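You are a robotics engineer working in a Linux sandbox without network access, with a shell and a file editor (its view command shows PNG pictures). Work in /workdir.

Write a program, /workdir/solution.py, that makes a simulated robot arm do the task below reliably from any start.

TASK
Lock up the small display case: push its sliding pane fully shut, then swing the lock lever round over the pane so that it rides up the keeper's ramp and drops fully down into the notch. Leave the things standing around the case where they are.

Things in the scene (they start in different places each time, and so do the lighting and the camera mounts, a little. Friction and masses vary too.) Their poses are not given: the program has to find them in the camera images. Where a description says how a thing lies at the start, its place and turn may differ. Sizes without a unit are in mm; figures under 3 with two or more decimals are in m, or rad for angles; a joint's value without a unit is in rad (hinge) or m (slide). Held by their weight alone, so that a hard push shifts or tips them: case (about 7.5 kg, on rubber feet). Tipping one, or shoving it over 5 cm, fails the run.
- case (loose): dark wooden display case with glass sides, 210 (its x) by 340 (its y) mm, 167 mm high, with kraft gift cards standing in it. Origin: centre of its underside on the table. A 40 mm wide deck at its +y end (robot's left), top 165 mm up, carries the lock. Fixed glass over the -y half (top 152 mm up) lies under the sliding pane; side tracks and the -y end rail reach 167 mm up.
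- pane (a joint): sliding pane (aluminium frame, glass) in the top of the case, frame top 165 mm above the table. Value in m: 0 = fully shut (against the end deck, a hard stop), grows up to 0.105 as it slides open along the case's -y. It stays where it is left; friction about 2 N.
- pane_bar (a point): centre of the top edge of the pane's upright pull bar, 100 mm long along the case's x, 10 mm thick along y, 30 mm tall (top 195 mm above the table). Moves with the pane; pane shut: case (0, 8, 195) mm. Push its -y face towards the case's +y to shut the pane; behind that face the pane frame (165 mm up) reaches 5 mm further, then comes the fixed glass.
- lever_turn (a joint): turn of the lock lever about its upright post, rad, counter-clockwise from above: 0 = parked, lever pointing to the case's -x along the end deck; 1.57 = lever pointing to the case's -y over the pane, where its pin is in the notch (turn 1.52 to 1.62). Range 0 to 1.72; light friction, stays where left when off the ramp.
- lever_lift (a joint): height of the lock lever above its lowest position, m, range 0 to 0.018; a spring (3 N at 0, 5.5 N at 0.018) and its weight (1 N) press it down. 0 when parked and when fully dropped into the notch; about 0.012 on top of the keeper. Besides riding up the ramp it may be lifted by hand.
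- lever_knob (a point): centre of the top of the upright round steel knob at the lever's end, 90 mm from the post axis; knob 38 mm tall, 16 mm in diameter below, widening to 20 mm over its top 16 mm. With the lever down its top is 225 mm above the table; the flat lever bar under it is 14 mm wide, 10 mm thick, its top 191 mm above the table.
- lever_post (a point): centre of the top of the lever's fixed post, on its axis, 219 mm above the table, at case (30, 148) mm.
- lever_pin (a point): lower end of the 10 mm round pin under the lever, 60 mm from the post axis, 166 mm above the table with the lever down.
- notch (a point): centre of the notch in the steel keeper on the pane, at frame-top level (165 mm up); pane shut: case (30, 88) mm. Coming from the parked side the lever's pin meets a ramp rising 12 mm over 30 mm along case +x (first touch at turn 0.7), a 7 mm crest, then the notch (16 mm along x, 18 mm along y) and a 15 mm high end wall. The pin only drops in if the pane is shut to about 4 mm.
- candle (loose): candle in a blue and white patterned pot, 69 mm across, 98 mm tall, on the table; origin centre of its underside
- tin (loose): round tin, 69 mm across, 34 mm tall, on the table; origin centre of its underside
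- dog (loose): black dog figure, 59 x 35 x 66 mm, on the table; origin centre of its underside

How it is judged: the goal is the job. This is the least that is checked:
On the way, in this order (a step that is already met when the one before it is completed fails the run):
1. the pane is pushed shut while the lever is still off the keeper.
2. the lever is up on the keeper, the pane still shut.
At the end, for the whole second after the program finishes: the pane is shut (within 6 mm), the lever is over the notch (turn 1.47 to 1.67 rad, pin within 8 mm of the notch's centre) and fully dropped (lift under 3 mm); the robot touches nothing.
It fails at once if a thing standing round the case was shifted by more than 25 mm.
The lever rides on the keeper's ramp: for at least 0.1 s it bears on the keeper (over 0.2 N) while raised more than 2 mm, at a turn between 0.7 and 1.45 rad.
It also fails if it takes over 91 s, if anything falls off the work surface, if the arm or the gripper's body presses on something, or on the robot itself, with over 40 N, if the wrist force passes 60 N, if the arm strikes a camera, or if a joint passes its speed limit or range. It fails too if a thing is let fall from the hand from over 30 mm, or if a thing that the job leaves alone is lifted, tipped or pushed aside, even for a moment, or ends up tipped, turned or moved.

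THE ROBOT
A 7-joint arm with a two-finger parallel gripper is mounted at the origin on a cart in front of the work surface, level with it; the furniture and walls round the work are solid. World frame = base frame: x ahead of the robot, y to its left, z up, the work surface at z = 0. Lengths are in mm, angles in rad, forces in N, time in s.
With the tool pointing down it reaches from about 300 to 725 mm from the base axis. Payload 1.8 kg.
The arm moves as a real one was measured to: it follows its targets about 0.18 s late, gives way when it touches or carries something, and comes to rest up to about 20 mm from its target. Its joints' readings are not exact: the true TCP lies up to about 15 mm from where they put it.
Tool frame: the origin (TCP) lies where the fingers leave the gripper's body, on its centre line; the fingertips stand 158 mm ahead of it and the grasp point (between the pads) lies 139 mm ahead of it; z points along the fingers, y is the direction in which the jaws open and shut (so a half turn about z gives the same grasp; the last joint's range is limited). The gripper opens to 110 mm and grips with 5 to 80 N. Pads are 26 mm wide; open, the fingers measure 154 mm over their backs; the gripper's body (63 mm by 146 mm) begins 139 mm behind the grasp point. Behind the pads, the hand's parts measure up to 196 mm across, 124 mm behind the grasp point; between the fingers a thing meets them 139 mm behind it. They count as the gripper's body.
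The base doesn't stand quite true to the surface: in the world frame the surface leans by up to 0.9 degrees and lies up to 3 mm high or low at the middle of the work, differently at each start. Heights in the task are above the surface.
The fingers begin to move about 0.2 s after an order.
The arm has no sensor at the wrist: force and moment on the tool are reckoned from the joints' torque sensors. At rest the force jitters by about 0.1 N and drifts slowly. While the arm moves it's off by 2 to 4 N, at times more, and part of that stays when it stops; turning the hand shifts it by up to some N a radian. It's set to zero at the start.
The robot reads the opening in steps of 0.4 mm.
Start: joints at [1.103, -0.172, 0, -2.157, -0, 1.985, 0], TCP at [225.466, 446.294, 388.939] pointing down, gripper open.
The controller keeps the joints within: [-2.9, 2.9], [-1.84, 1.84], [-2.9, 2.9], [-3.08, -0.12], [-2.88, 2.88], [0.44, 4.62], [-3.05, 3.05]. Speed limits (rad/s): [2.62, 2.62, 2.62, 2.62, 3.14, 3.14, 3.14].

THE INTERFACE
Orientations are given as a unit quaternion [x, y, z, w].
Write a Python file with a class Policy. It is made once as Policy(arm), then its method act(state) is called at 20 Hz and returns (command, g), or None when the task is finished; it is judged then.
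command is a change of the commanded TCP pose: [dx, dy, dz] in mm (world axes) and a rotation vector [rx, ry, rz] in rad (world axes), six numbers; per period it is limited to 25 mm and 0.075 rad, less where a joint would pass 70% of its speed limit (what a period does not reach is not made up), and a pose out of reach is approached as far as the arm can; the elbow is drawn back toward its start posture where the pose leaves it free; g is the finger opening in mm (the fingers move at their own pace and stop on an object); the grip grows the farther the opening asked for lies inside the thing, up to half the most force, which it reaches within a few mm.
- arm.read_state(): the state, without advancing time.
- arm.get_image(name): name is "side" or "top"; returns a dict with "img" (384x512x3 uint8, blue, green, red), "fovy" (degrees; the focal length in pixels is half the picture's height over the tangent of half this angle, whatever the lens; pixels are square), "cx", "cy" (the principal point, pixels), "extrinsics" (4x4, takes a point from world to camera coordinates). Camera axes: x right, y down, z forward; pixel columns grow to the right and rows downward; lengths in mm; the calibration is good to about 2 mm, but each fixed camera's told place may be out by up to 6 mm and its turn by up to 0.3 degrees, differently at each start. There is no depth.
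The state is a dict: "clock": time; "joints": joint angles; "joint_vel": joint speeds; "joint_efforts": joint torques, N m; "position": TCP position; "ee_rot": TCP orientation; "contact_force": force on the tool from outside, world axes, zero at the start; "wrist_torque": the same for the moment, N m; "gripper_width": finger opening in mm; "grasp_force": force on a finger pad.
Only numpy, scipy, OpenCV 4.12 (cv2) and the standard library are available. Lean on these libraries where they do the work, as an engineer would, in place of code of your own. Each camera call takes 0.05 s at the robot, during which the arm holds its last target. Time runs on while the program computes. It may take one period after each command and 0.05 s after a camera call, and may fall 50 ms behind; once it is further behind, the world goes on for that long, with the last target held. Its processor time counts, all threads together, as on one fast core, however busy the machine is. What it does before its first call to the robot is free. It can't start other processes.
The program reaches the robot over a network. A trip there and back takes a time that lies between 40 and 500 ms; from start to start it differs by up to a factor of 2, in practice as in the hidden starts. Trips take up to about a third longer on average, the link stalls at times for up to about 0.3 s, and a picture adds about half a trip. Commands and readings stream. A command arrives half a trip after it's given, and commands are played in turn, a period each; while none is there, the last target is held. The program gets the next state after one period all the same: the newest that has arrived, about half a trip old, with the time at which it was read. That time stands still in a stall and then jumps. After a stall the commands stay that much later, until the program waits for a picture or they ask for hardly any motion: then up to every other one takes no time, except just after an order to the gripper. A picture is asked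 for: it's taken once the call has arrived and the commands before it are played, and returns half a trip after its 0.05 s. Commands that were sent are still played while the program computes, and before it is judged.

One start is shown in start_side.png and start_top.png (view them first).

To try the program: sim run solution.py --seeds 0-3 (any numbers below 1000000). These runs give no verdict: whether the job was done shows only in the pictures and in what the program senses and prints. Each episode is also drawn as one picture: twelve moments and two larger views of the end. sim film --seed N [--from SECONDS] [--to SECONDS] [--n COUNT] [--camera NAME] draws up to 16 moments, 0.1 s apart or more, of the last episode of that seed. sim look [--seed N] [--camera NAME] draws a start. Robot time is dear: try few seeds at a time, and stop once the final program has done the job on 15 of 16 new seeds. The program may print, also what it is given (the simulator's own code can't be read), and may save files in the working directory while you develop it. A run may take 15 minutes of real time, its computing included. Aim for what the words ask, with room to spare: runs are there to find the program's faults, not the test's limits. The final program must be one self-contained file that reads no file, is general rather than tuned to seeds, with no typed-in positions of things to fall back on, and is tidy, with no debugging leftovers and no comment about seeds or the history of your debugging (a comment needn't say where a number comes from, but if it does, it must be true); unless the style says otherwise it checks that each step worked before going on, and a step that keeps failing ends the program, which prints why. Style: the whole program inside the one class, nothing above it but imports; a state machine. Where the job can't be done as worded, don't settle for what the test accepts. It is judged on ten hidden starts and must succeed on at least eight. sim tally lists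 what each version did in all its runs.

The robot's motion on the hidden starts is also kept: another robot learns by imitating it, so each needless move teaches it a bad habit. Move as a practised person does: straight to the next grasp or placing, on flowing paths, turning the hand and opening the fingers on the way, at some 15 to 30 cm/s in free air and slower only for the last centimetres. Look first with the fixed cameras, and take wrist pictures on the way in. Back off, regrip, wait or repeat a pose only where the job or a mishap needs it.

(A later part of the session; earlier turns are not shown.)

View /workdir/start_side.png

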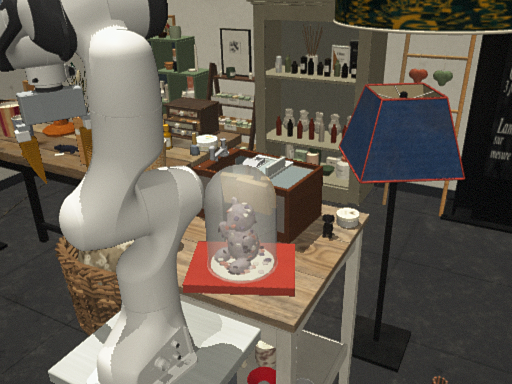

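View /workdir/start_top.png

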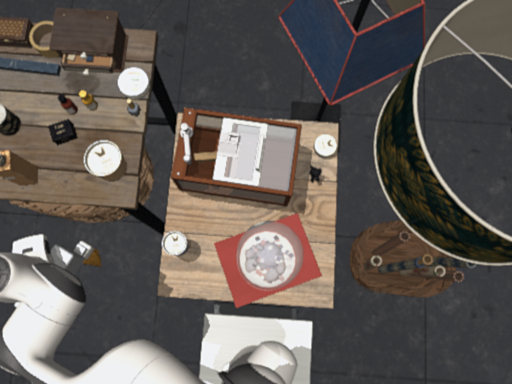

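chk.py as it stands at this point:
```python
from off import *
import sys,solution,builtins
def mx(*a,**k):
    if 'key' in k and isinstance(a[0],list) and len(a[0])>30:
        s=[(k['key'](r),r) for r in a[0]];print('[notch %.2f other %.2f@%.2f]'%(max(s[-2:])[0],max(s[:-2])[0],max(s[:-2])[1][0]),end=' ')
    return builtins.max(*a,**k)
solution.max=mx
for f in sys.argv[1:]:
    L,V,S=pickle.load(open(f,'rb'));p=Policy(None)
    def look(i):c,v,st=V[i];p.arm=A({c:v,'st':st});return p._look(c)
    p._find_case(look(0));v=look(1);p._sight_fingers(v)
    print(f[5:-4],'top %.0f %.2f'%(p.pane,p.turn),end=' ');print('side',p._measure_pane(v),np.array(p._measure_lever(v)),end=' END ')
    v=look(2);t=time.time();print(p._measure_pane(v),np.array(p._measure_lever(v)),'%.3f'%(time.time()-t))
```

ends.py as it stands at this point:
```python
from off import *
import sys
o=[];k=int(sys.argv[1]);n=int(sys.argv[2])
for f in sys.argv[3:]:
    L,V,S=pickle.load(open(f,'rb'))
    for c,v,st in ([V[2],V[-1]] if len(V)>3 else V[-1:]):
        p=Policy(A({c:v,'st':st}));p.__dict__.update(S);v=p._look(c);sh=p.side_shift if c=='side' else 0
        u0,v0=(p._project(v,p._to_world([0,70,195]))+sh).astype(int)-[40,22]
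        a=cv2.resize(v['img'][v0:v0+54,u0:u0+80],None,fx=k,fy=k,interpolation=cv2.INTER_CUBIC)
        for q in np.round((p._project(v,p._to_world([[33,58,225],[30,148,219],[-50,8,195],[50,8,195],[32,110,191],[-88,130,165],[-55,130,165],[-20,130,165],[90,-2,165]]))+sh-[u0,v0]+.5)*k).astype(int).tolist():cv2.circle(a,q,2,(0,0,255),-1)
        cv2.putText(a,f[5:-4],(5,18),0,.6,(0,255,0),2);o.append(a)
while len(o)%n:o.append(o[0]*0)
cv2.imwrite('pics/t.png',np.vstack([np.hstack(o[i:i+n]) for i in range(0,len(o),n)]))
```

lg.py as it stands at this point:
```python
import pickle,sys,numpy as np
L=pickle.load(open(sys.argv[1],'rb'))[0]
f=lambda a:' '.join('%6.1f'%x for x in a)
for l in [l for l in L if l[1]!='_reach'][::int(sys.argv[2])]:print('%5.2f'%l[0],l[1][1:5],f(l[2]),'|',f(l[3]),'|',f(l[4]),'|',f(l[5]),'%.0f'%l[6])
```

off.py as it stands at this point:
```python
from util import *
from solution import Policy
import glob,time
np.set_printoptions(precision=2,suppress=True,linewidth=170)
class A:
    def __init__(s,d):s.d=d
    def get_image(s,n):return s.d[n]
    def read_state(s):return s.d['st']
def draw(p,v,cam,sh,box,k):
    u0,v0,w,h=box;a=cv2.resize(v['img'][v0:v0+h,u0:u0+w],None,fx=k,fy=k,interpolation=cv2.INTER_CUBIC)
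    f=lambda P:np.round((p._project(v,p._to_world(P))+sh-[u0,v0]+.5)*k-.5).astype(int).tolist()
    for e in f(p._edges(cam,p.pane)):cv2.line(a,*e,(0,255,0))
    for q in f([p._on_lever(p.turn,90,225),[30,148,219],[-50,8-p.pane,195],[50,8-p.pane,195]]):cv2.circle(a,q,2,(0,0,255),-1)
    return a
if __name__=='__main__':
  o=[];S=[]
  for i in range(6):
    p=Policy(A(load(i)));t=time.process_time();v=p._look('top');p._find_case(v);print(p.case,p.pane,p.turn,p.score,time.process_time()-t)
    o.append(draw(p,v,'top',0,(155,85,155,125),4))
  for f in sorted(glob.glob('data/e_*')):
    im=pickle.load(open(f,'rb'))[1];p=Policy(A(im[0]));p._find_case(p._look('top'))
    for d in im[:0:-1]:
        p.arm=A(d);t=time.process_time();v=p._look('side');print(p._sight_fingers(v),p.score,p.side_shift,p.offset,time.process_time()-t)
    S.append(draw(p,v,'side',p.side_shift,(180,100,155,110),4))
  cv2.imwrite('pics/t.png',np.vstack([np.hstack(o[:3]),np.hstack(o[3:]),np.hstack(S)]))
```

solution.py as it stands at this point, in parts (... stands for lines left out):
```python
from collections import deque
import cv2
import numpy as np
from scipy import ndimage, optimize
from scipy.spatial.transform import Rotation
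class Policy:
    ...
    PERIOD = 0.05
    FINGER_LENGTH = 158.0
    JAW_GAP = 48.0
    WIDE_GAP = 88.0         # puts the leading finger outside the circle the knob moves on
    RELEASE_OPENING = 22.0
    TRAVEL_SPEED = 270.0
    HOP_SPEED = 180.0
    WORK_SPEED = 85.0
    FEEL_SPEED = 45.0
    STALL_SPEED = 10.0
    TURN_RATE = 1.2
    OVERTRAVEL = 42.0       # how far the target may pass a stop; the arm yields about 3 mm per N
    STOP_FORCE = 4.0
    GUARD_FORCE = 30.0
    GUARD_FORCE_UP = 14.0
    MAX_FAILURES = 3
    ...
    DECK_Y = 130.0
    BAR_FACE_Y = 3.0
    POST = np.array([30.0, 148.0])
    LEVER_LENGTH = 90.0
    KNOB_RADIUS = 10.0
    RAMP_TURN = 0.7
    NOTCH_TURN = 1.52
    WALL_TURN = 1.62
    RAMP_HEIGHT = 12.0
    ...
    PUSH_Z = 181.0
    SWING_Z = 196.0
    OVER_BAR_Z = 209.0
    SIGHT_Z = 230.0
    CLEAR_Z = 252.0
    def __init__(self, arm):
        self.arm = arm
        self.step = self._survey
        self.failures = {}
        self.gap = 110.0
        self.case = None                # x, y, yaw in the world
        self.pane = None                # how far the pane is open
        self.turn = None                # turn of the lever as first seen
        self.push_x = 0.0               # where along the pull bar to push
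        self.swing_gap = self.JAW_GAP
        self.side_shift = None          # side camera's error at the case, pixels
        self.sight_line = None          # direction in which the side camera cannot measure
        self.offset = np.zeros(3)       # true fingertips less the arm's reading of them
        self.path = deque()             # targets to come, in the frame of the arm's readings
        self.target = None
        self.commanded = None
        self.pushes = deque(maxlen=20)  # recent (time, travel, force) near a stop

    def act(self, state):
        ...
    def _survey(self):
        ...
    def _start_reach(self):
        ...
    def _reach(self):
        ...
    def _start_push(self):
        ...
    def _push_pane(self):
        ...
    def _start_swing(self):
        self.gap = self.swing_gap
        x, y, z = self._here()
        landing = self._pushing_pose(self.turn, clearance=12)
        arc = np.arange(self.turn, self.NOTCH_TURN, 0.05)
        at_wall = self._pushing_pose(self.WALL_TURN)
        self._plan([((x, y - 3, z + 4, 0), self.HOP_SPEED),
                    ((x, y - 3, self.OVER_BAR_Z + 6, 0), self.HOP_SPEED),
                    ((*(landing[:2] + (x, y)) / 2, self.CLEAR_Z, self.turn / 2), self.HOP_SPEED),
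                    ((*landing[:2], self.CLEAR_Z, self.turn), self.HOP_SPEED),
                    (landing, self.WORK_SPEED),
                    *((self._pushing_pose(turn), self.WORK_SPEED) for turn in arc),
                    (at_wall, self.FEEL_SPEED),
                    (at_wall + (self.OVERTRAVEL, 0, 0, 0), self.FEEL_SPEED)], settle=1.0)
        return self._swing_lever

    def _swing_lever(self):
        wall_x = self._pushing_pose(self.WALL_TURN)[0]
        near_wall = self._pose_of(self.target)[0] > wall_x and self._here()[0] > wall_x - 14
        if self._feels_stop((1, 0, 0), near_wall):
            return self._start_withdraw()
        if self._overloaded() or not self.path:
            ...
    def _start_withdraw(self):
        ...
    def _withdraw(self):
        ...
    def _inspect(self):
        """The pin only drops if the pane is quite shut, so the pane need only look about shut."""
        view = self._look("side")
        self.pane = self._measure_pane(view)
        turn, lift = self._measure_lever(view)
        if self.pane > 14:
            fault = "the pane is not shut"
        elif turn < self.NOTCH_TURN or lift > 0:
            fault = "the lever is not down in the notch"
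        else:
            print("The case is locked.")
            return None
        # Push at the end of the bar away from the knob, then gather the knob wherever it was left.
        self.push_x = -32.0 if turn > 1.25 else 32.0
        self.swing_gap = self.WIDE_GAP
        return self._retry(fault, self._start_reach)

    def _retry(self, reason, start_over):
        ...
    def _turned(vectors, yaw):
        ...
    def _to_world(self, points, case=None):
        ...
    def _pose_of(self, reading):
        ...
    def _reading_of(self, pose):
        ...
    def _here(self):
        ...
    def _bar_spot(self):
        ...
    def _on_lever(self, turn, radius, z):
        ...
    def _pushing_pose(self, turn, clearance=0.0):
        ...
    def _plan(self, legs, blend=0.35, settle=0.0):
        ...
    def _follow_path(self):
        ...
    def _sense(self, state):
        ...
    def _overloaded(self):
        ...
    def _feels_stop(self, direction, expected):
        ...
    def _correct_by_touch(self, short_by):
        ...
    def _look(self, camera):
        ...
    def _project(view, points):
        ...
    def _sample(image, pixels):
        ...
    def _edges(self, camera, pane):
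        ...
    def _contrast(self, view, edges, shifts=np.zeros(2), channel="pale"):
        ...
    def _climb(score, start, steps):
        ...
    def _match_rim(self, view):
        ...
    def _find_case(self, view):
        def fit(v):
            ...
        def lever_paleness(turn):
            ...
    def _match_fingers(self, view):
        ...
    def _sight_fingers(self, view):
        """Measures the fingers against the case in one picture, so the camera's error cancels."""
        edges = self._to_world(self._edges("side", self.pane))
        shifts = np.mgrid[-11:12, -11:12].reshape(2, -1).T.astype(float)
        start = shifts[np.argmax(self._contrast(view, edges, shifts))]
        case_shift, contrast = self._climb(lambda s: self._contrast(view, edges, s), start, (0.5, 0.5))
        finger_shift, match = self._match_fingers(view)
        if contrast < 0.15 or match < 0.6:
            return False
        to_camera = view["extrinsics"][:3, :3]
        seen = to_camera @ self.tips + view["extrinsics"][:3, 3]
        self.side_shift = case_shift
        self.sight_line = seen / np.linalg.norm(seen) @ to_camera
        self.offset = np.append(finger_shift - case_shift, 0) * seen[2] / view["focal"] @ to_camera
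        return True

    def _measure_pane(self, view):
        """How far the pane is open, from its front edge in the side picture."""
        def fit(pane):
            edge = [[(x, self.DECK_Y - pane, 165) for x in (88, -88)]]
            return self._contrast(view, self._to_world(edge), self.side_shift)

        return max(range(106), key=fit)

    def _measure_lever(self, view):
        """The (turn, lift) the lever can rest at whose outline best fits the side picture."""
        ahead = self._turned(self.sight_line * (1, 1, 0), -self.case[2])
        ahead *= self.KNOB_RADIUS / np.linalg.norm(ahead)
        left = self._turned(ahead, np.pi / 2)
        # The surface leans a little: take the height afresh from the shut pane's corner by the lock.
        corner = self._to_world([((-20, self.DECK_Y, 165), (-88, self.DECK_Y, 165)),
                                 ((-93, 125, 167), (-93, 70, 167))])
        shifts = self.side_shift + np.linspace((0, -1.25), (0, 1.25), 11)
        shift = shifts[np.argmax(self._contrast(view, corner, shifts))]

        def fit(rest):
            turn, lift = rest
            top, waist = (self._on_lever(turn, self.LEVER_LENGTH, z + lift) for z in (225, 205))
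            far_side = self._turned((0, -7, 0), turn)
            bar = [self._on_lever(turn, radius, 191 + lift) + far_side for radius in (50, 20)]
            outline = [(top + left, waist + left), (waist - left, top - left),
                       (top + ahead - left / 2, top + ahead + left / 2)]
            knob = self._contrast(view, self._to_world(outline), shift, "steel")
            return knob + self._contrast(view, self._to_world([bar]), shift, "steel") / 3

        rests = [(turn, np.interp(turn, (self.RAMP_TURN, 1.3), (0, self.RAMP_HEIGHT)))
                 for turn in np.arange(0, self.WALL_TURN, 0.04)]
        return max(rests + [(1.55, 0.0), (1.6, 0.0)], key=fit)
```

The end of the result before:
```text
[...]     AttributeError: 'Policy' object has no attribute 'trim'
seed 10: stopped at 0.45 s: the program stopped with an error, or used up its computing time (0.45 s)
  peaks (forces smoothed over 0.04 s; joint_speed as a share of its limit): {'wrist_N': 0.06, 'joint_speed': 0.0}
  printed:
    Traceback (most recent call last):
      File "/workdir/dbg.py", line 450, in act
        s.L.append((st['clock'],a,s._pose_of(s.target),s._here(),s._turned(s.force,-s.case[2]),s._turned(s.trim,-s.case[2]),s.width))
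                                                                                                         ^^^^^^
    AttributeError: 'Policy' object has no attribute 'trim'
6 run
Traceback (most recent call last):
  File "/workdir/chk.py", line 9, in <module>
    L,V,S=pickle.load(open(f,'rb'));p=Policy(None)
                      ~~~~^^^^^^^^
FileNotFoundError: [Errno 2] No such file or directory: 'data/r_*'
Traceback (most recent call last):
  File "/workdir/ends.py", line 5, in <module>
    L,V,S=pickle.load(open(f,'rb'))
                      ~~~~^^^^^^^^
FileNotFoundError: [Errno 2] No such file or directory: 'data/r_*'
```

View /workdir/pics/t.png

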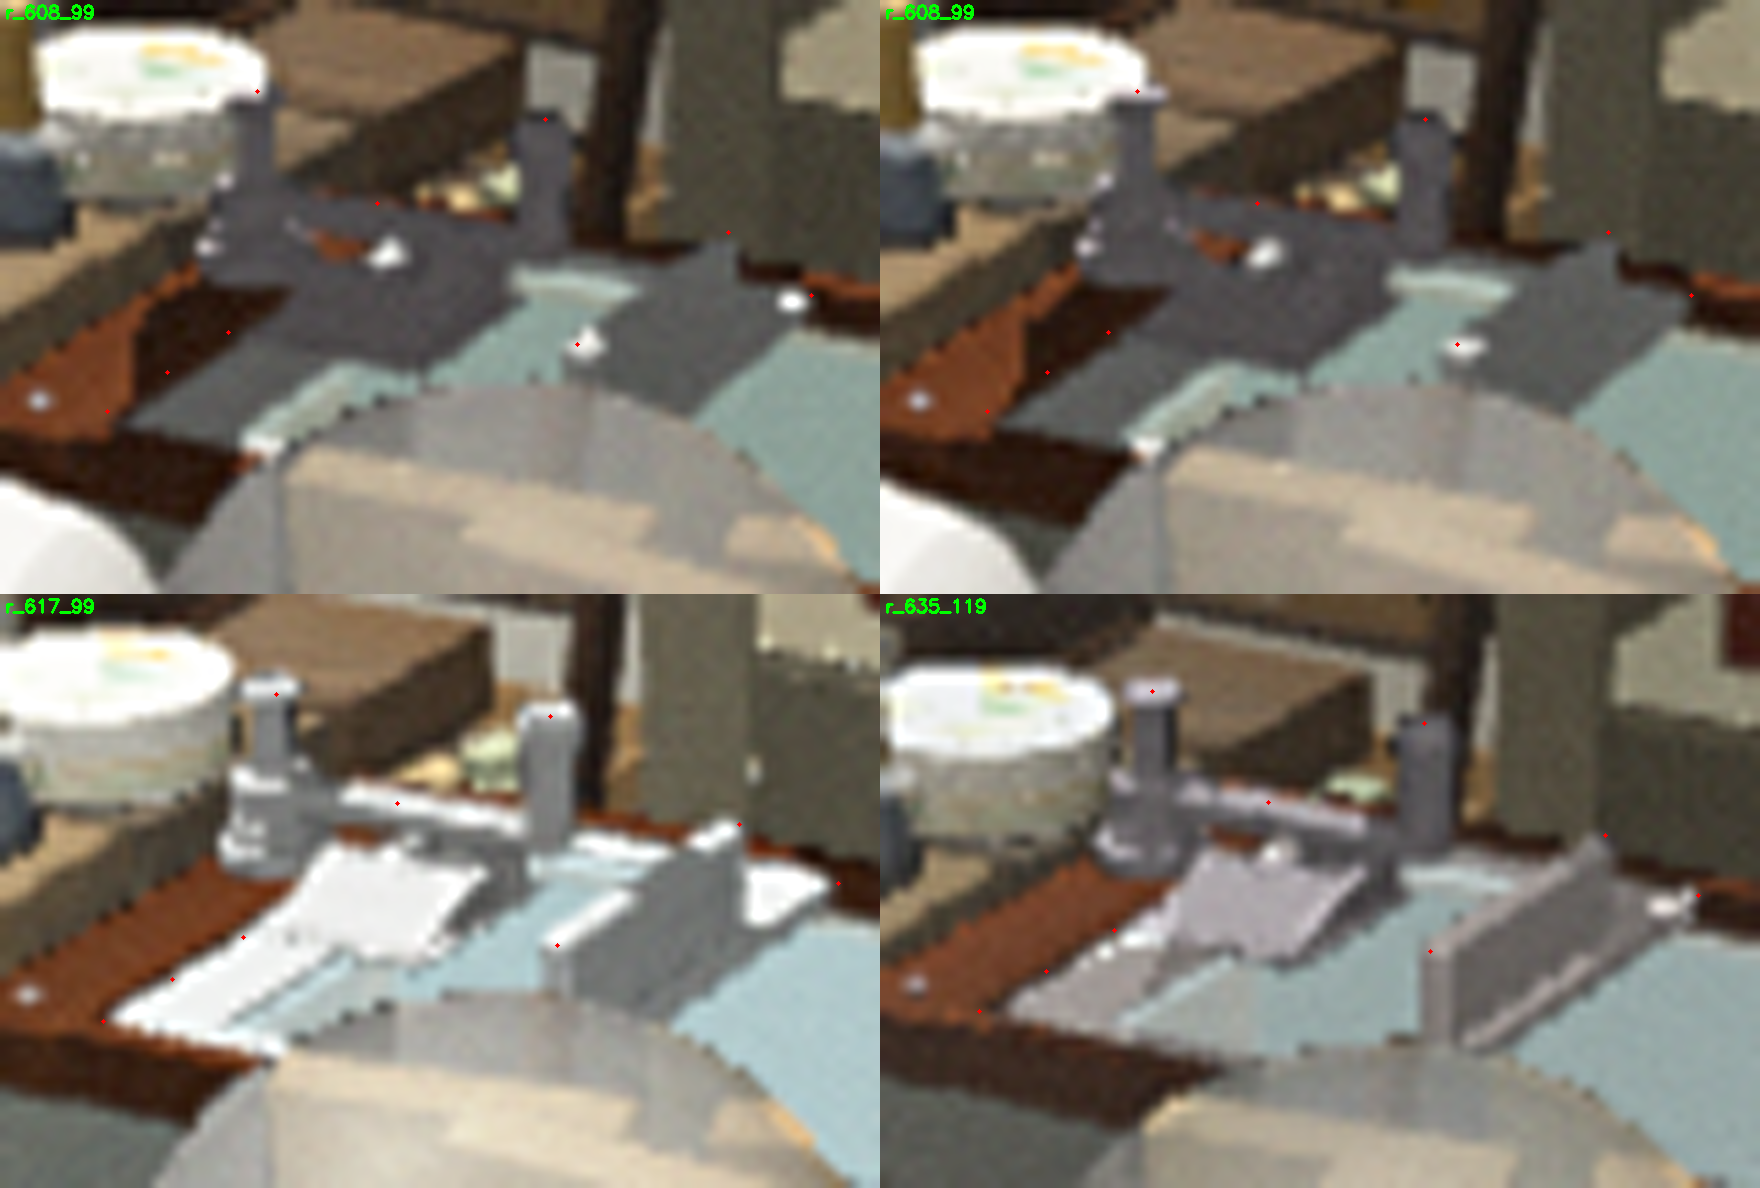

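```bash
cd /workdir; sed -i 's/s._turned(s.trim,-s.case\[2\])/()/' wrap.txt
cat > sm.py <<'E'
import pickle,sys,numpy as np
np.set_printoptions(precision=1,suppress=True)
for f in sys.argv[1:]:
    L,V,S=pickle.load(open(f,'rb'));W=[l for l in L if l[1]=='_swing_lever']
    T=np.array([l[2] for l in W]);H=np.array([l[3] for l in W]);F=np.array([l[4] for l in L])
    land=T[np.argmax(T[:,1])];i=np.argmax(H[:,1]);j=i+np.argmax(H[i:,2]<228)
    print(f[5:-4],'yaw %.2f'%S['case'][2],'pushz %.0f'%H[0,2],'land err',H[j,:2]-land[:2],'wall',H[-1],'Fz',F[:,2].min().round(1),F[:,2].max().round(1),'off',S['offset'],'shift',S['side_shift'])
E
cat solution.py wrap.txt > dbg.py; sim run dbg.py --seeds 5-9 | grep -v -e '->' -e drawn; python3 chk.py data/r_*; python3 sm.py data/r_*; python3 ends.py 8 3 data/r_*; python3 lg.py $(ls data/r_*|head -1) 3
```

View /workdir/pics/t.png

```text
seed 5: ran (14.52 s)
  peaks (forces smoothed over 0.04 s; joint_speed as a share of its limit): {'wrist_N': 12.79, 'joint_speed': 0.33}
  printed:
    The case is locked.
    r_622_80 [622.02  80.18  -0.13]
seed 6: ran (13.97 s)
  peaks (forces smoothed over 0.04 s; joint_speed as a share of its limit): {'wrist_N': 12.31, 'joint_speed': 0.33}
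  printed:
    The case is locked.
    r_635_67 [634.67  67.08  -0.05]
seed 7: ran (14.74 s)
  peaks (forces smoothed over 0.04 s; joint_speed as a share of its limit): {'wrist_N': 13.42, 'joint_speed': 0.34}
  printed:
    The case is locked.
    r_613_102 [612.72 101.68  -0.16]
seed 8: ran (15.05 s)
  peaks (forces smoothed over 0.04 s; joint_speed as a share of its limit): {'wrist_N': 12.32, 'joint_speed': 0.33}
  printed:
    The case is locked.
    r_613_127 [612.86 127.12   0.17]
seed 9: ran (14.94 s)
  peaks (forces smoothed over 0.04 s; joint_speed as a share of its limit): {'wrist_N': 11.85, 'joint_speed': 0.34}
  printed:
    The case is locked.
    r_593_74 [593.23  73.83   0.17]
5 run
r_593_74 top 87 0.10 [notch -0.07 other 0.31@0.08] side 12 [0.08 0.  ] END [notch 0.44 other 0.15@0.92] 0 [1.6 0. ] 0.016
r_613_102 top 92 0.22 [notch -0.12 other 0.38@0.76] side 53 [0.76 1.2 ] END [notch 0.35 other 0.12@1.56] 0 [1.6 0. ] 0.016
r_613_127 top 80 0.21 [notch -0.13 other 0.27@0.48] side 79 [0.48 0.  ] END [notch 0.26 other 0.19@0.08] 1 [1.6 0. ] 0.017
r_622_80 top 74 0.26 [notch -0.08 other 0.31@0.76] side 66 [0.76 1.2 ] END [notch 0.22 other 0.11@1.44] 0 [1.55 0.  ] 0.016
r_635_67 top 56 0.30 [notch -0.02 other 0.21@0.76] side 54 [0.76 1.2 ] END [notch 0.43 other 0.19@1.60] 1 [1.6 0. ] 0.016
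r_593_74 yaw 0.17 pushz 177 land err [ 2.4 -0.7] wall [ 49.3  54.1 209.4] Fz -4.2 2.2 off [-1.9  9.1  3.3] shift [-2.9  3.2]
r_613_102 yaw -0.16 pushz 181 land err [-2.3  2.8] wall [ 48.3  57.8 209.3] Fz -3.3 4.9 off [-7.  10.1  0.9] shift [-1.  -0.3]
r_613_127 yaw 0.17 pushz 180 land err [2.2 3.4] wall [ 53.1  55.  209.9] Fz -3.7 3.8 off [-6.1  6.   0.4] shift [2.2 1.3]
r_622_80 yaw -0.13 pushz 181 land err [-2.   3.8] wall [ 50.3  58.3 210.1] Fz -2.5 4.3 off [-10.    8.7  -0.4] shift [ 0.3 -0.6]
r_635_67 yaw -0.05 pushz 178 land err [1.9 6.2] wall [ 55.2  56.5 210.1] Fz -2.0 4.7 off [-1.9  6.9 -3. ] shift [-0.7 -1.7]
 0.00 surv -300.8  428.0  226.3    0.9 | -300.8  428.1  226.3 |   -0.2   -0.1    0.1 |  110
 4.18 push   -1.2  -71.1  230.1   -0.0 |    1.0  -72.0  229.3 |   -1.8   -2.0   -3.1 |  48
 4.33 push   -0.6  -74.8  219.7   -0.0 |    1.0  -72.2  229.3 |   -2.0   -1.9   -2.6 |  48
 4.48 push   -0.1  -78.0  207.5    0.0 |    1.0  -72.1  229.3 |   -2.2   -1.6   -2.6 |  48
 4.63 push   -0.0  -78.7  194.9    0.0 |    1.0  -71.6  229.1 |   -2.2   -2.2   -1.7 |  48
 4.78 push   -0.0  -76.7  184.1    0.0 |    0.7  -72.2  227.7 |   -2.8   -1.5   -0.7 |  48
 4.93 push   -0.0  -67.0  181.0    0.0 |   -1.1  -75.3  221.4 |   -2.9   -1.7    0.3 |  48
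 5.08 push   -0.0  -54.3  181.0    0.0 |   -2.3  -78.8  210.0 |   -2.3   -1.1   -0.7 |  48
 5.23 push   -0.0  -41.6  181.0    0.0 |   -1.7  -80.0  195.9 |   -2.3   -1.7   -1.1 |  48
 5.38 push    0.0  -28.8  181.0    0.0 |   -1.7  -77.1  184.2 |   -1.6   -3.8   -2.7 |  48
 5.53 push    0.0  -16.1  181.0    0.0 |   -1.5  -67.5  179.5 |   -3.7   -3.9   -2.2 |  48
 5.68 push    0.0   -3.3  181.0    0.0 |    0.3  -54.9  178.7 |   -3.5   -4.8   -0.6 |  48
 5.83 push    0.0    9.4  181.0    0.0 |    1.1  -45.1  178.2 |   -5.6   -5.4   -0.7 |  48
 5.98 push    0.0   21.0  181.0    0.0 |    1.2  -33.9  178.3 |   -4.7   -3.7   -1.1 |  48
 6.13 push   -0.0   28.9  181.0    0.0 |    1.4  -21.0  178.2 |   -4.1   -4.8    0.3 |  48
 6.28 push    0.0   35.6  181.0    0.0 |    1.6   -8.2  178.2 |   -3.2   -6.2   -2.2 |  48
 6.43 push   -0.0   42.4  181.0    0.0 |    1.8    4.3  178.1 |   -2.9   -5.1   -1.5 |  48
 6.58 push    0.0   49.1  181.0    0.0 |    2.0   15.9  178.1 |   -3.5   -3.3   -1.4 |  48
 6.73 push   -0.0   55.9  181.0    0.0 |    2.1   24.6  178.0 |   -3.8   -4.4   -2.0 |  48
 6.88 push   -0.0   62.6  181.0    0.0 |    2.1   26.4  177.9 |   -3.9   -7.6   -1.4 |  48
 7.03 swin    1.2   59.6  180.7    0.0 |    3.2   27.1  177.4 |   -4.4   -9.9   -2.0 |  48
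 7.18 swin    2.2   41.0  181.6    0.0 |    3.2   27.3  177.2 |   -3.1  -12.4   -2.0 |  48
 7.33 swin    3.0   25.6  193.2    0.0 |    3.3   27.5  177.1 |   -3.0  -13.6   -2.7 |  48
 7.48 swin    0.0   29.7  214.9    0.0 |    3.4   27.4  176.9 |   -3.1  -13.8   -2.9 |  48
 7.63 swin   -9.6   47.5  230.1    0.0 |    3.4   26.8  176.9 |   -3.3   -8.6   -2.6 |  48
 7.78 swin  -20.8   68.2  243.1    0.0 |    3.5   25.9  177.4 |   -3.2   -2.5   -2.6 |  48
 7.93 swin  -32.8   90.0  251.1    0.1 |    6.3   23.5  185.1 |   -1.7   -2.7   -3.2 |  48
 8.08 swin  -46.0  113.3  252.0    0.1 |    6.3   26.1  203.9 |   -2.1   -5.1   -2.1 |  48
 8.23 swin  -56.8  132.2  249.5    0.1 |   -0.5   42.3  223.8 |   -2.6   -2.0   -2.2 |  48
 8.38 swin  -59.3  136.6  239.1    0.1 |   -9.1   66.0  240.9 |   -3.0   -1.3   -1.4 |  48
 8.53 swin  -59.3  136.6  226.4    0.1 |  -18.7   91.0  250.4 |   -3.0   -2.7   -1.4 |  48
 8.68 swin  -59.3  136.6  213.6    0.1 |  -32.1  115.0  251.1 |   -1.7   -1.5   -0.9 |  48
 8.83 swin  -59.2  135.8  201.6    0.1 |  -46.5  132.8  247.2 |   -2.1   -0.5   -0.6 |  48
 8.98 swin  -58.3  128.5  196.3    0.1 |  -54.8  137.0  238.5 |   -1.7   -2.4   -2.0 |  48
 9.13 swin  -55.2  116.5  196.0    0.2 |  -56.9  135.8  226.1 |   -3.0   -2.8   -0.4 |  48
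 9.28 swin  -50.0  104.9  196.0    0.3 |  -58.8  135.1  213.8 |   -2.5   -2.2   -1.3 |  48
 9.43 swin  -43.2   94.2  196.0    0.5 |  -60.0  133.7  202.8 |   -2.0   -1.5   -2.1 |  48
 9.58 swin  -35.0   84.5  196.1    0.6 |  -60.0  128.0  196.6 |   -3.7   -1.6   -1.8 |  48
 9.73 swin  -25.6   76.1  197.4    0.8 |  -57.8  117.2  195.9 |   -2.9   -0.2   -0.9 |  48
 9.88 swin  -15.3   69.2  200.2    0.9 |  -54.2  104.1  195.9 |   -0.3   -1.6   -0.9 |  48
10.03 swin   -4.2   63.8  203.1    1.0 |  -50.2   92.3  195.6 |   -2.2   -0.4   -3.0 |  48
10.18 swin    7.5   59.9  206.0    1.2 |  -42.6   82.9  195.7 |    0.2   -0.0   -0.9 |  48
10.33 swin   19.7   57.7  208.9    1.3 |  -32.6   74.9  195.9 |   -1.5   -1.1   -2.9 |  48
10.48 swin   31.9   56.4  211.2    1.4 |  -22.4   68.8  196.8 |   -4.5    2.0   -1.9 |  48
10.63 swin   41.3   55.8  212.3    1.4 |  -15.4   66.3  198.2 |   -5.4    1.0   -3.3 |  48
10.78 swin   48.3   55.7  212.9    1.4 |   -6.2   62.4  200.2 |   -4.8    1.0   -1.9 |  48
10.93 swin   55.0   55.7  213.0    1.4 |    4.1   58.9  202.6 |   -5.4    2.0   -2.7 |  48
11.08 swin   61.8   55.7  213.0    1.4 |   12.9   56.2  204.5 |   -7.8   -0.7   -1.8 |  48
11.23 swin   68.5   55.7  213.0    1.4 |   21.5   53.6  206.1 |   -5.9   -1.0   -0.6 |  48
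11.38 swin   75.3   55.7  213.0    1.4 |   35.0   52.6  208.3 |   -2.2   -0.4   -0.5 |  48
11.53 swin   82.0   55.7  213.0    1.4 |   48.7   54.2  210.2 |   -1.9    0.0   -1.7 |  48
11.68 swin   86.1   55.7  213.0    1.4 |   49.3   54.1  209.4 |   -6.0   -0.6   -0.8 |  48
11.83 with   78.4   55.4  212.2    1.4 |   49.6   54.0  209.1 |   -8.4   -0.3   -1.1 |  48
11.98 with   58.0   54.5  211.0    1.4 |   49.8   54.0  208.8 |  -10.1   -1.5   -1.2 |  48
12.13 with   49.5   54.1  217.9    1.4 |   50.1   53.9  208.4 |  -12.5   -1.1   -0.0 |  48
12.28 with   49.3   54.1  239.8    1.4 |   50.0   53.8  208.0 |  -11.1   -0.4    1.6 |  48
12.43 with   49.3   54.1  261.7    1.4 |   49.0   53.7  207.8 |   -6.9   -0.7    1.8 |  48
12.58 with   49.3   54.1  267.0    1.4 |   48.2   53.7  208.4 |   -2.0   -0.5   -0.6 |  48
12.73 with   49.3   54.1  267.0    1.4 |   50.9   53.8  215.2 |   -0.7   -0.4   -1.9 |  68
12.88 with   49.3   54.1  267.0    1.4 |   54.3   53.9  264.7 |   -1.2   -0.7   -2.8 |  70
```

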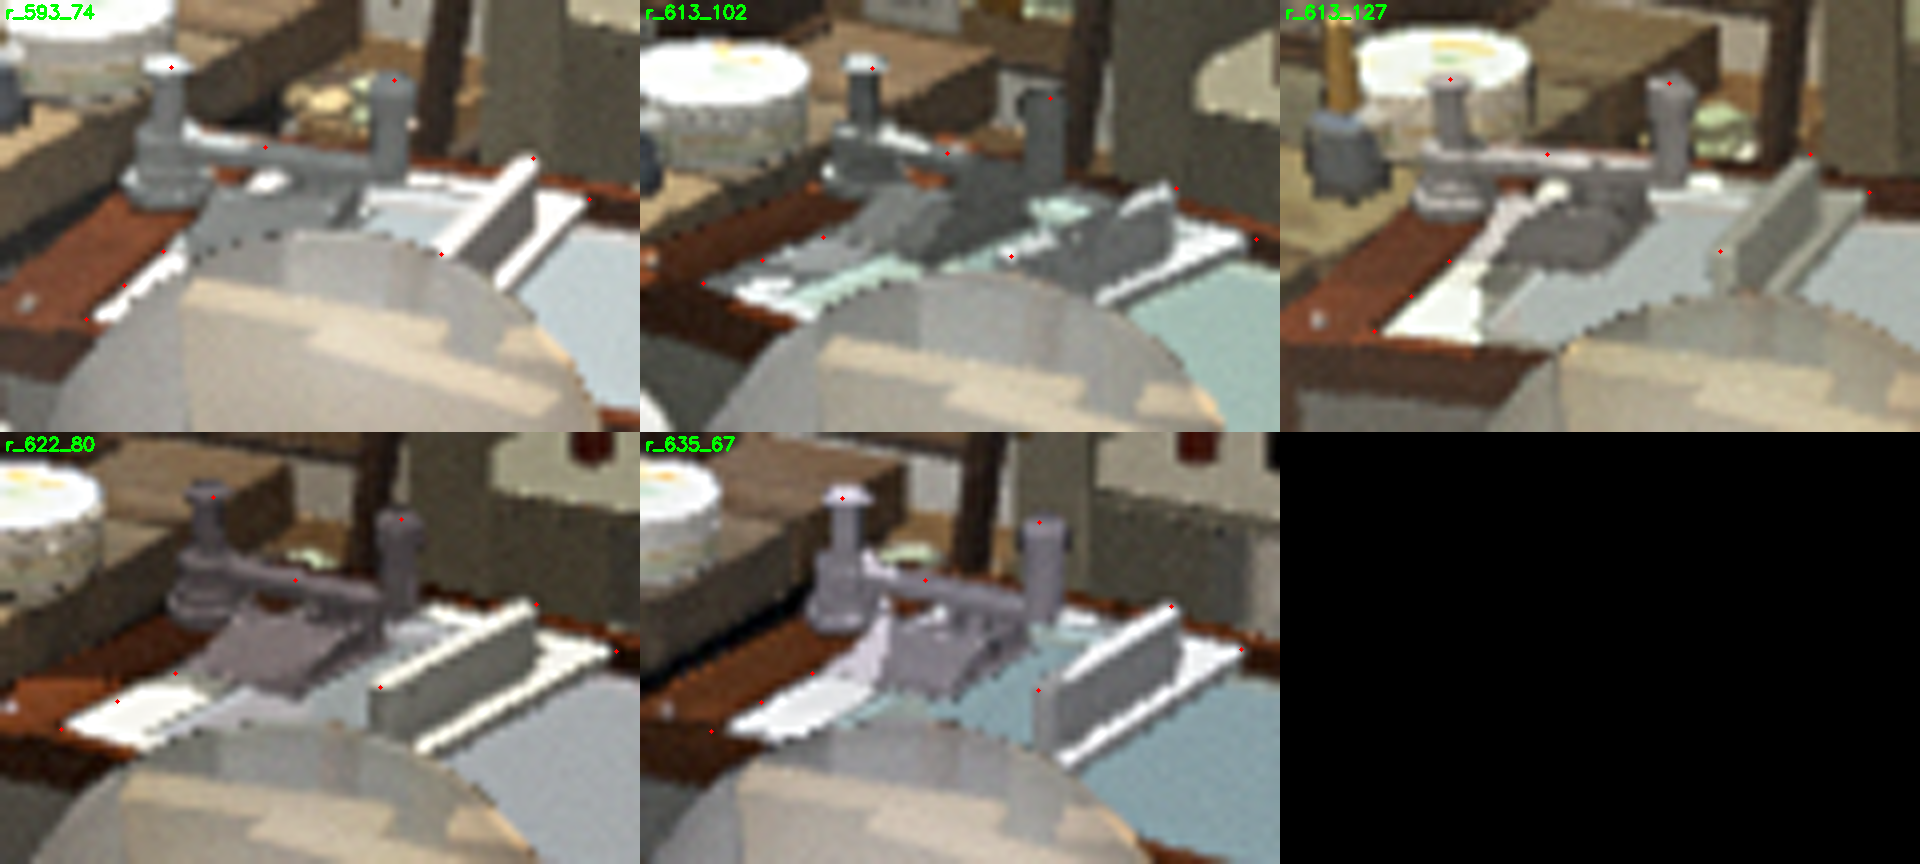

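```bash
cd /workdir; head -9 ed.py > ed3.py; cat >> ed3.py <<'E'
between('        """How far the pane is open, from','        return max(range(106)','''        """How far the pane is open, from where its far end stands out against the far track."""
        def fit(pane):
            front, back = self.DECK_Y - pane, self.BAR_FACE_Y - 5 - pane
            corners = [(72, back, 165), (93, back, 165), (93, front, 165), (65, front, 165)]
            edges = self._to_world(list(zip(corners, corners[1:])))
            return self._contrast(view, edges, self.side_shift)

''')
rep('''"""The (turn, lift) the lever can rest at whose outline best fits the side picture."""''','''"""Whether the side picture shows the lever over the keeper, and whether down in the notch."""''')
rep('''        def fit(rest):
            turn, lift = rest
''','''        def fit(turn, lift):
''')
s=s[:s.index("        rests = [")]+'''        raised = max(fit(turn, self.RAMP_HEIGHT) for turn in np.linspace(1.25, self.WALL_TURN, 9))
        dropped = max(fit(turn, 0) for turn in np.linspace(self.NOTCH_TURN, self.WALL_TURN, 3))
        over_keeper = max(raised, dropped) > 0.1
        return over_keeper, over_keeper and dropped > raised
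'''
rep("turn, lift = self._measure_lever(view)","over_keeper, in_notch = self._measure_lever(view)")
rep("elif turn < self.NOTCH_TURN or lift > 0:","elif not in_notch:")
rep("if turn > 1.25 else","if over_keeper else")
rep("clearance=12","clearance=11")
open('solution.py','w').write(s)
E
python3 ed3.py
cat > chk.py <<'E'
from off import *
import sys,solution,builtins
def mx(*a,**k):
    if len(a)==2:print('[up %.2f down %.2f]'%a,end=' ')
    return builtins.max(*a,**k)
solution.max=mx
for f in sys.argv[1:]:
    L,V,S=pickle.load(open(f,'rb'));p=Policy(None)
    def look(i):c,v,st=V[i];p.arm=A({c:v,'st':st});return p._look(c)
    p._find_case(look(0));v=look(1);p._sight_fingers(v)
    print(f[5:-4],'c %.2f m %.2f'%(p._contrast(v,p._to_world(p._edges('side',p.pane)),p.side_shift),p._match_fingers(v)[1]),p._match_fingers(v)[0],'top %.0f'%(p.pane),end=' ');print('side',p._measure_pane(v),np.array(p._measure_lever(v)),end=' END ')
    v=look(2);print(p._measure_pane(v),np.array(p._measure_lever(v)))
E
mv data/r_* data/old; python3 chk.py data/old/r_*
```

```text
old/r_593_74 c 0.51 m 0.85 [-6.    1.75] top 87 [up 0.11 down 0.01] side 85 [ True False] END [up 0.10 down 0.45] 1 [ True  True]
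old/r_608_99 c 0.46 m 0.92 [-2.75  1.  ] top 84 [up 0.02 down -0.26] side 81 [False False] END [up 0.13 down 0.31] 2 [ True  True]
old/r_613_102 c 0.38 m 0.90 [-5.25 -0.5 ] top 92 [up 0.10 down -0.11] side 87 [False False] END [up 0.10 down 0.34] 39 [ True  True]
old/r_613_127 c 0.50 m 0.88 [-0.75  1.5 ] top 80 [up 0.11 down -0.11] side 78 [ True False] END [up 0.19 down 0.28] 2 [ True  True]
old/r_617_99 c 0.46 m 0.93 [-4.75 -1.  ] top 86 [up -0.02 down -0.20] side 82 [False False] END [up 0.09 down 0.50] 0 [ True  True]
old/r_622_80 c 0.43 m 0.94 [-4.    0.25] top 74 [up 0.16 down -0.09] side 70 [ True False] END [up 0.11 down 0.23] 0 [ True  True]
old/r_635_119 c 0.44 m 0.91 [-3.25  2.  ] top 101 [up 0.03 down -0.08] side 99 [False False] END [up 0.10 down 0.43] 2 [ True  True]
old/r_635_67 c 0.50 m 0.93 [-3. -1.] top 56 [up 0.13 down -0.03] side 56 [ True False] END [up 0.19 down 0.44] 3 [ True  True]
```

```bash
cd /workdir; head -9 ed.py > ed4.py; cat >> ed4.py <<'E'
rep('from where its far end stands out against the far track."""','from where its frame stands out against the wood."""')
rep('''            edges = self._to_world(list(zip(corners, corners[1:])))
            return self._contrast(view, edges, self.side_shift)
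''','''            edges = [*zip(corners, corners[1:]), ((-20, front, 165), (-88, front, 165)),
                     ((45, front, 165), (-20, front, 165))]
            return self._contrast(view, self._to_world(edges), self.side_shift)
''')
rep('''        over_keeper = max(raised, dropped) > 0.1
        return over_keeper, over_keeper and dropped > raised
''','''        in_notch = dropped > max(raised, 0.1)
        return in_notch or raised > 0.18, in_notch
''')
open('solution.py','w').write(s)
E
python3 ed4.py; sed -i "s/print('\[up %.2f down %.2f\]'%a,end=' ')/print('[up %.2f down %.2f]'%(a[0],sys._getframe(1).f_locals['dropped']),end=' ')/" chk.py; python3 chk.py data/old/r_*
cat solution.py wrap.txt - > fa.py <<'E'
Logged=Policy
class Policy(Logged):
    # injected fault: first swing is abandoned on the ramp
    def _swing_lever(s):
        if not s.failures and s._pose_of(s.target)[3]>1.0: return s._start_withdraw()
        return super()._swing_lever()
E
cat solution.py wrap.txt - > fb.py <<'E'
Logged=Policy
class Policy(Logged):
    # injected fault: first push leaves the pane about 8 mm open
    def _start_push(s):
        if s.failures: return super()._start_push()
        x,y=s._bar_spot(); s._plan([((x,y,209,0),85),((x,y,181,0),85),((x,10,181,0),85),((x,23,181,0),30)],settle=.8); return s._push_pane
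    def _push_pane(s):
        if s.failures: return super()._push_pane()
        return s._push_pane if s.path else s._start_swing()
E
sim run fa.py --seeds 11; sim run fb.py --seeds 12; python3 chk.py data/r_*; python3 ends.py 10 2 data/r_*
```

View /workdir/pics/t.png

```text
old/r_593_74 c 0.51 m 0.85 [-6.    1.75] top 87 [up 0.11 down 0.01] side 84 [False False] END [up 0.10 down 0.45] 0 [ True  True]
old/r_608_99 c 0.46 m 0.92 [-2.75  1.  ] top 84 [up 0.02 down -0.26] side 81 [False False] END [up 0.13 down 0.31] 3 [ True  True]
old/r_613_102 c 0.38 m 0.90 [-5.25 -0.5 ] top 92 [up 0.10 down -0.11] side 86 [False False] END [up 0.10 down 0.34] 0 [ True  True]
old/r_613_127 c 0.50 m 0.88 [-0.75  1.5 ] top 80 [up 0.11 down -0.11] side 78 [False False] END [up 0.19 down 0.28] 1 [ True  True]
old/r_617_99 c 0.46 m 0.93 [-4.75 -1.  ] top 86 [up -0.02 down -0.20] side 81 [False False] END [up 0.09 down 0.50] 0 [ True  True]
old/r_622_80 c 0.43 m 0.94 [-4.    0.25] top 74 [up 0.16 down -0.09] side 69 [False False] END [up 0.11 down 0.23] 0 [ True  True]
old/r_635_119 c 0.44 m 0.91 [-3.25  2.  ] top 101 [up 0.03 down -0.08] side 99 [False False] END [up 0.10 down 0.43] 1 [ True  True]
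old/r_635_67 c 0.50 m 0.93 [-3. -1.] top 56 [up 0.13 down -0.03] side 55 [False False] END [up 0.19 down 0.44] 2 [ True  True]
seed 11: ran (23.51 s)
  peaks (forces smoothed over 0.04 s; joint_speed as a share of its limit): {'wrist_N': 12.95, 'joint_speed': 0.33}
  printed:
    0.37 _survey -> _reach here [-432.03  333.6   226.27] off [0. 0. 0.] pane 75.0 turn 0.28
    3.95 _reach -> _push_pane here [ -4.13 -59.05 224.39] off [-6.05  9.8  -1.15] pane 75.0 turn 0.28
    6.85 _push_pane -> _swing_lever here [ -5.99  27.24 180.88] off [-10.93   7.12   0.8 ] pane 75.0 turn 0.28
    9.65 _swing_lever -> _withdraw here [-44.36  90.18 195.39] off [-10.93   7.12   0.8 ] pane 75.0 turn 0.28
    Trying again: the lever is not down in the notch.
    11.53 _withdraw -> _reach here [-39.89  92.66 265.58] off [-10.93   7.12   0.8 ] pane 5.0 turn 0.28
    13.77 _reach -> _push_pane here [ 29.73   3.58 225.94] off [-7.34 12.16 -1.1 ] pane 5.0 turn 0.28
    15.72 _push_pane -> _swing_lever here [ 20.46  27.3  181.87] off [-13.74   8.49   1.36] pane 5.0 turn 0.28
    20.32 _swing_lever -> _withdraw here [ 72.73  52.7  212.88] off [-13.74   8.49   1.36] pane 5.0 turn 0.28
    The case is locked.
    22.05 _withdraw -> None here [ 77.28  54.78 264.47] off [-13.74   8.49   1.36] pane 7.0 turn 0.28
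    r_616_64 [615.56  64.19  -0.12]
seed 11 drawn, picture: /workdir/pics/film_26_11.png
1 run
seed 12: ran (14.97 s)
  peaks (forces smoothed over 0.04 s; joint_speed as a share of its limit): {'wrist_N': 14.0, 'joint_speed': 0.34}
  printed:
    0.31 _survey -> _reach here [-433.44  301.77  226.27] off [0. 0. 0.] pane 100.5 turn 0.10
    3.8 _reach -> _push_pane here [ -6.36 -82.8  221.45] off [-8.3 11.  -4.2] pane 100.5 turn 0.10
    7.2 _push_pane -> _swing_lever here [ -2.06  18.1  178.81] off [-8.3 11.  -4.2] pane 100.5 turn 0.10
    11.85 _swing_lever -> _withdraw here [ 47.81  53.62 206.49] off [-8.3 11.  -4.2] pane 100.5 turn 0.10
    The case is locked.
    13.54 _withdraw -> None here [ 52.32  54.52 265.  ] off [-8.3 11.  -4.2] pane 6.0 turn 0.10
    r_631_108 [631.39 108.16  -0.09]
seed 12 drawn, picture: /workdir/pics/film_27_12.png
1 run
r_616_64 c 0.45 m 0.92 [-4.25 -2.  ] top 75 [up -0.05 down -0.03] side 74 [False False] END [up 0.13 down -0.03] 5 [False False]
r_631_108 c 0.49 m 0.94 [-6.25  1.5 ] top 100 [up 0.00 down -0.10] side 99 [False False] END [up 0.14 down 0.36] 6 [ True  True]
```

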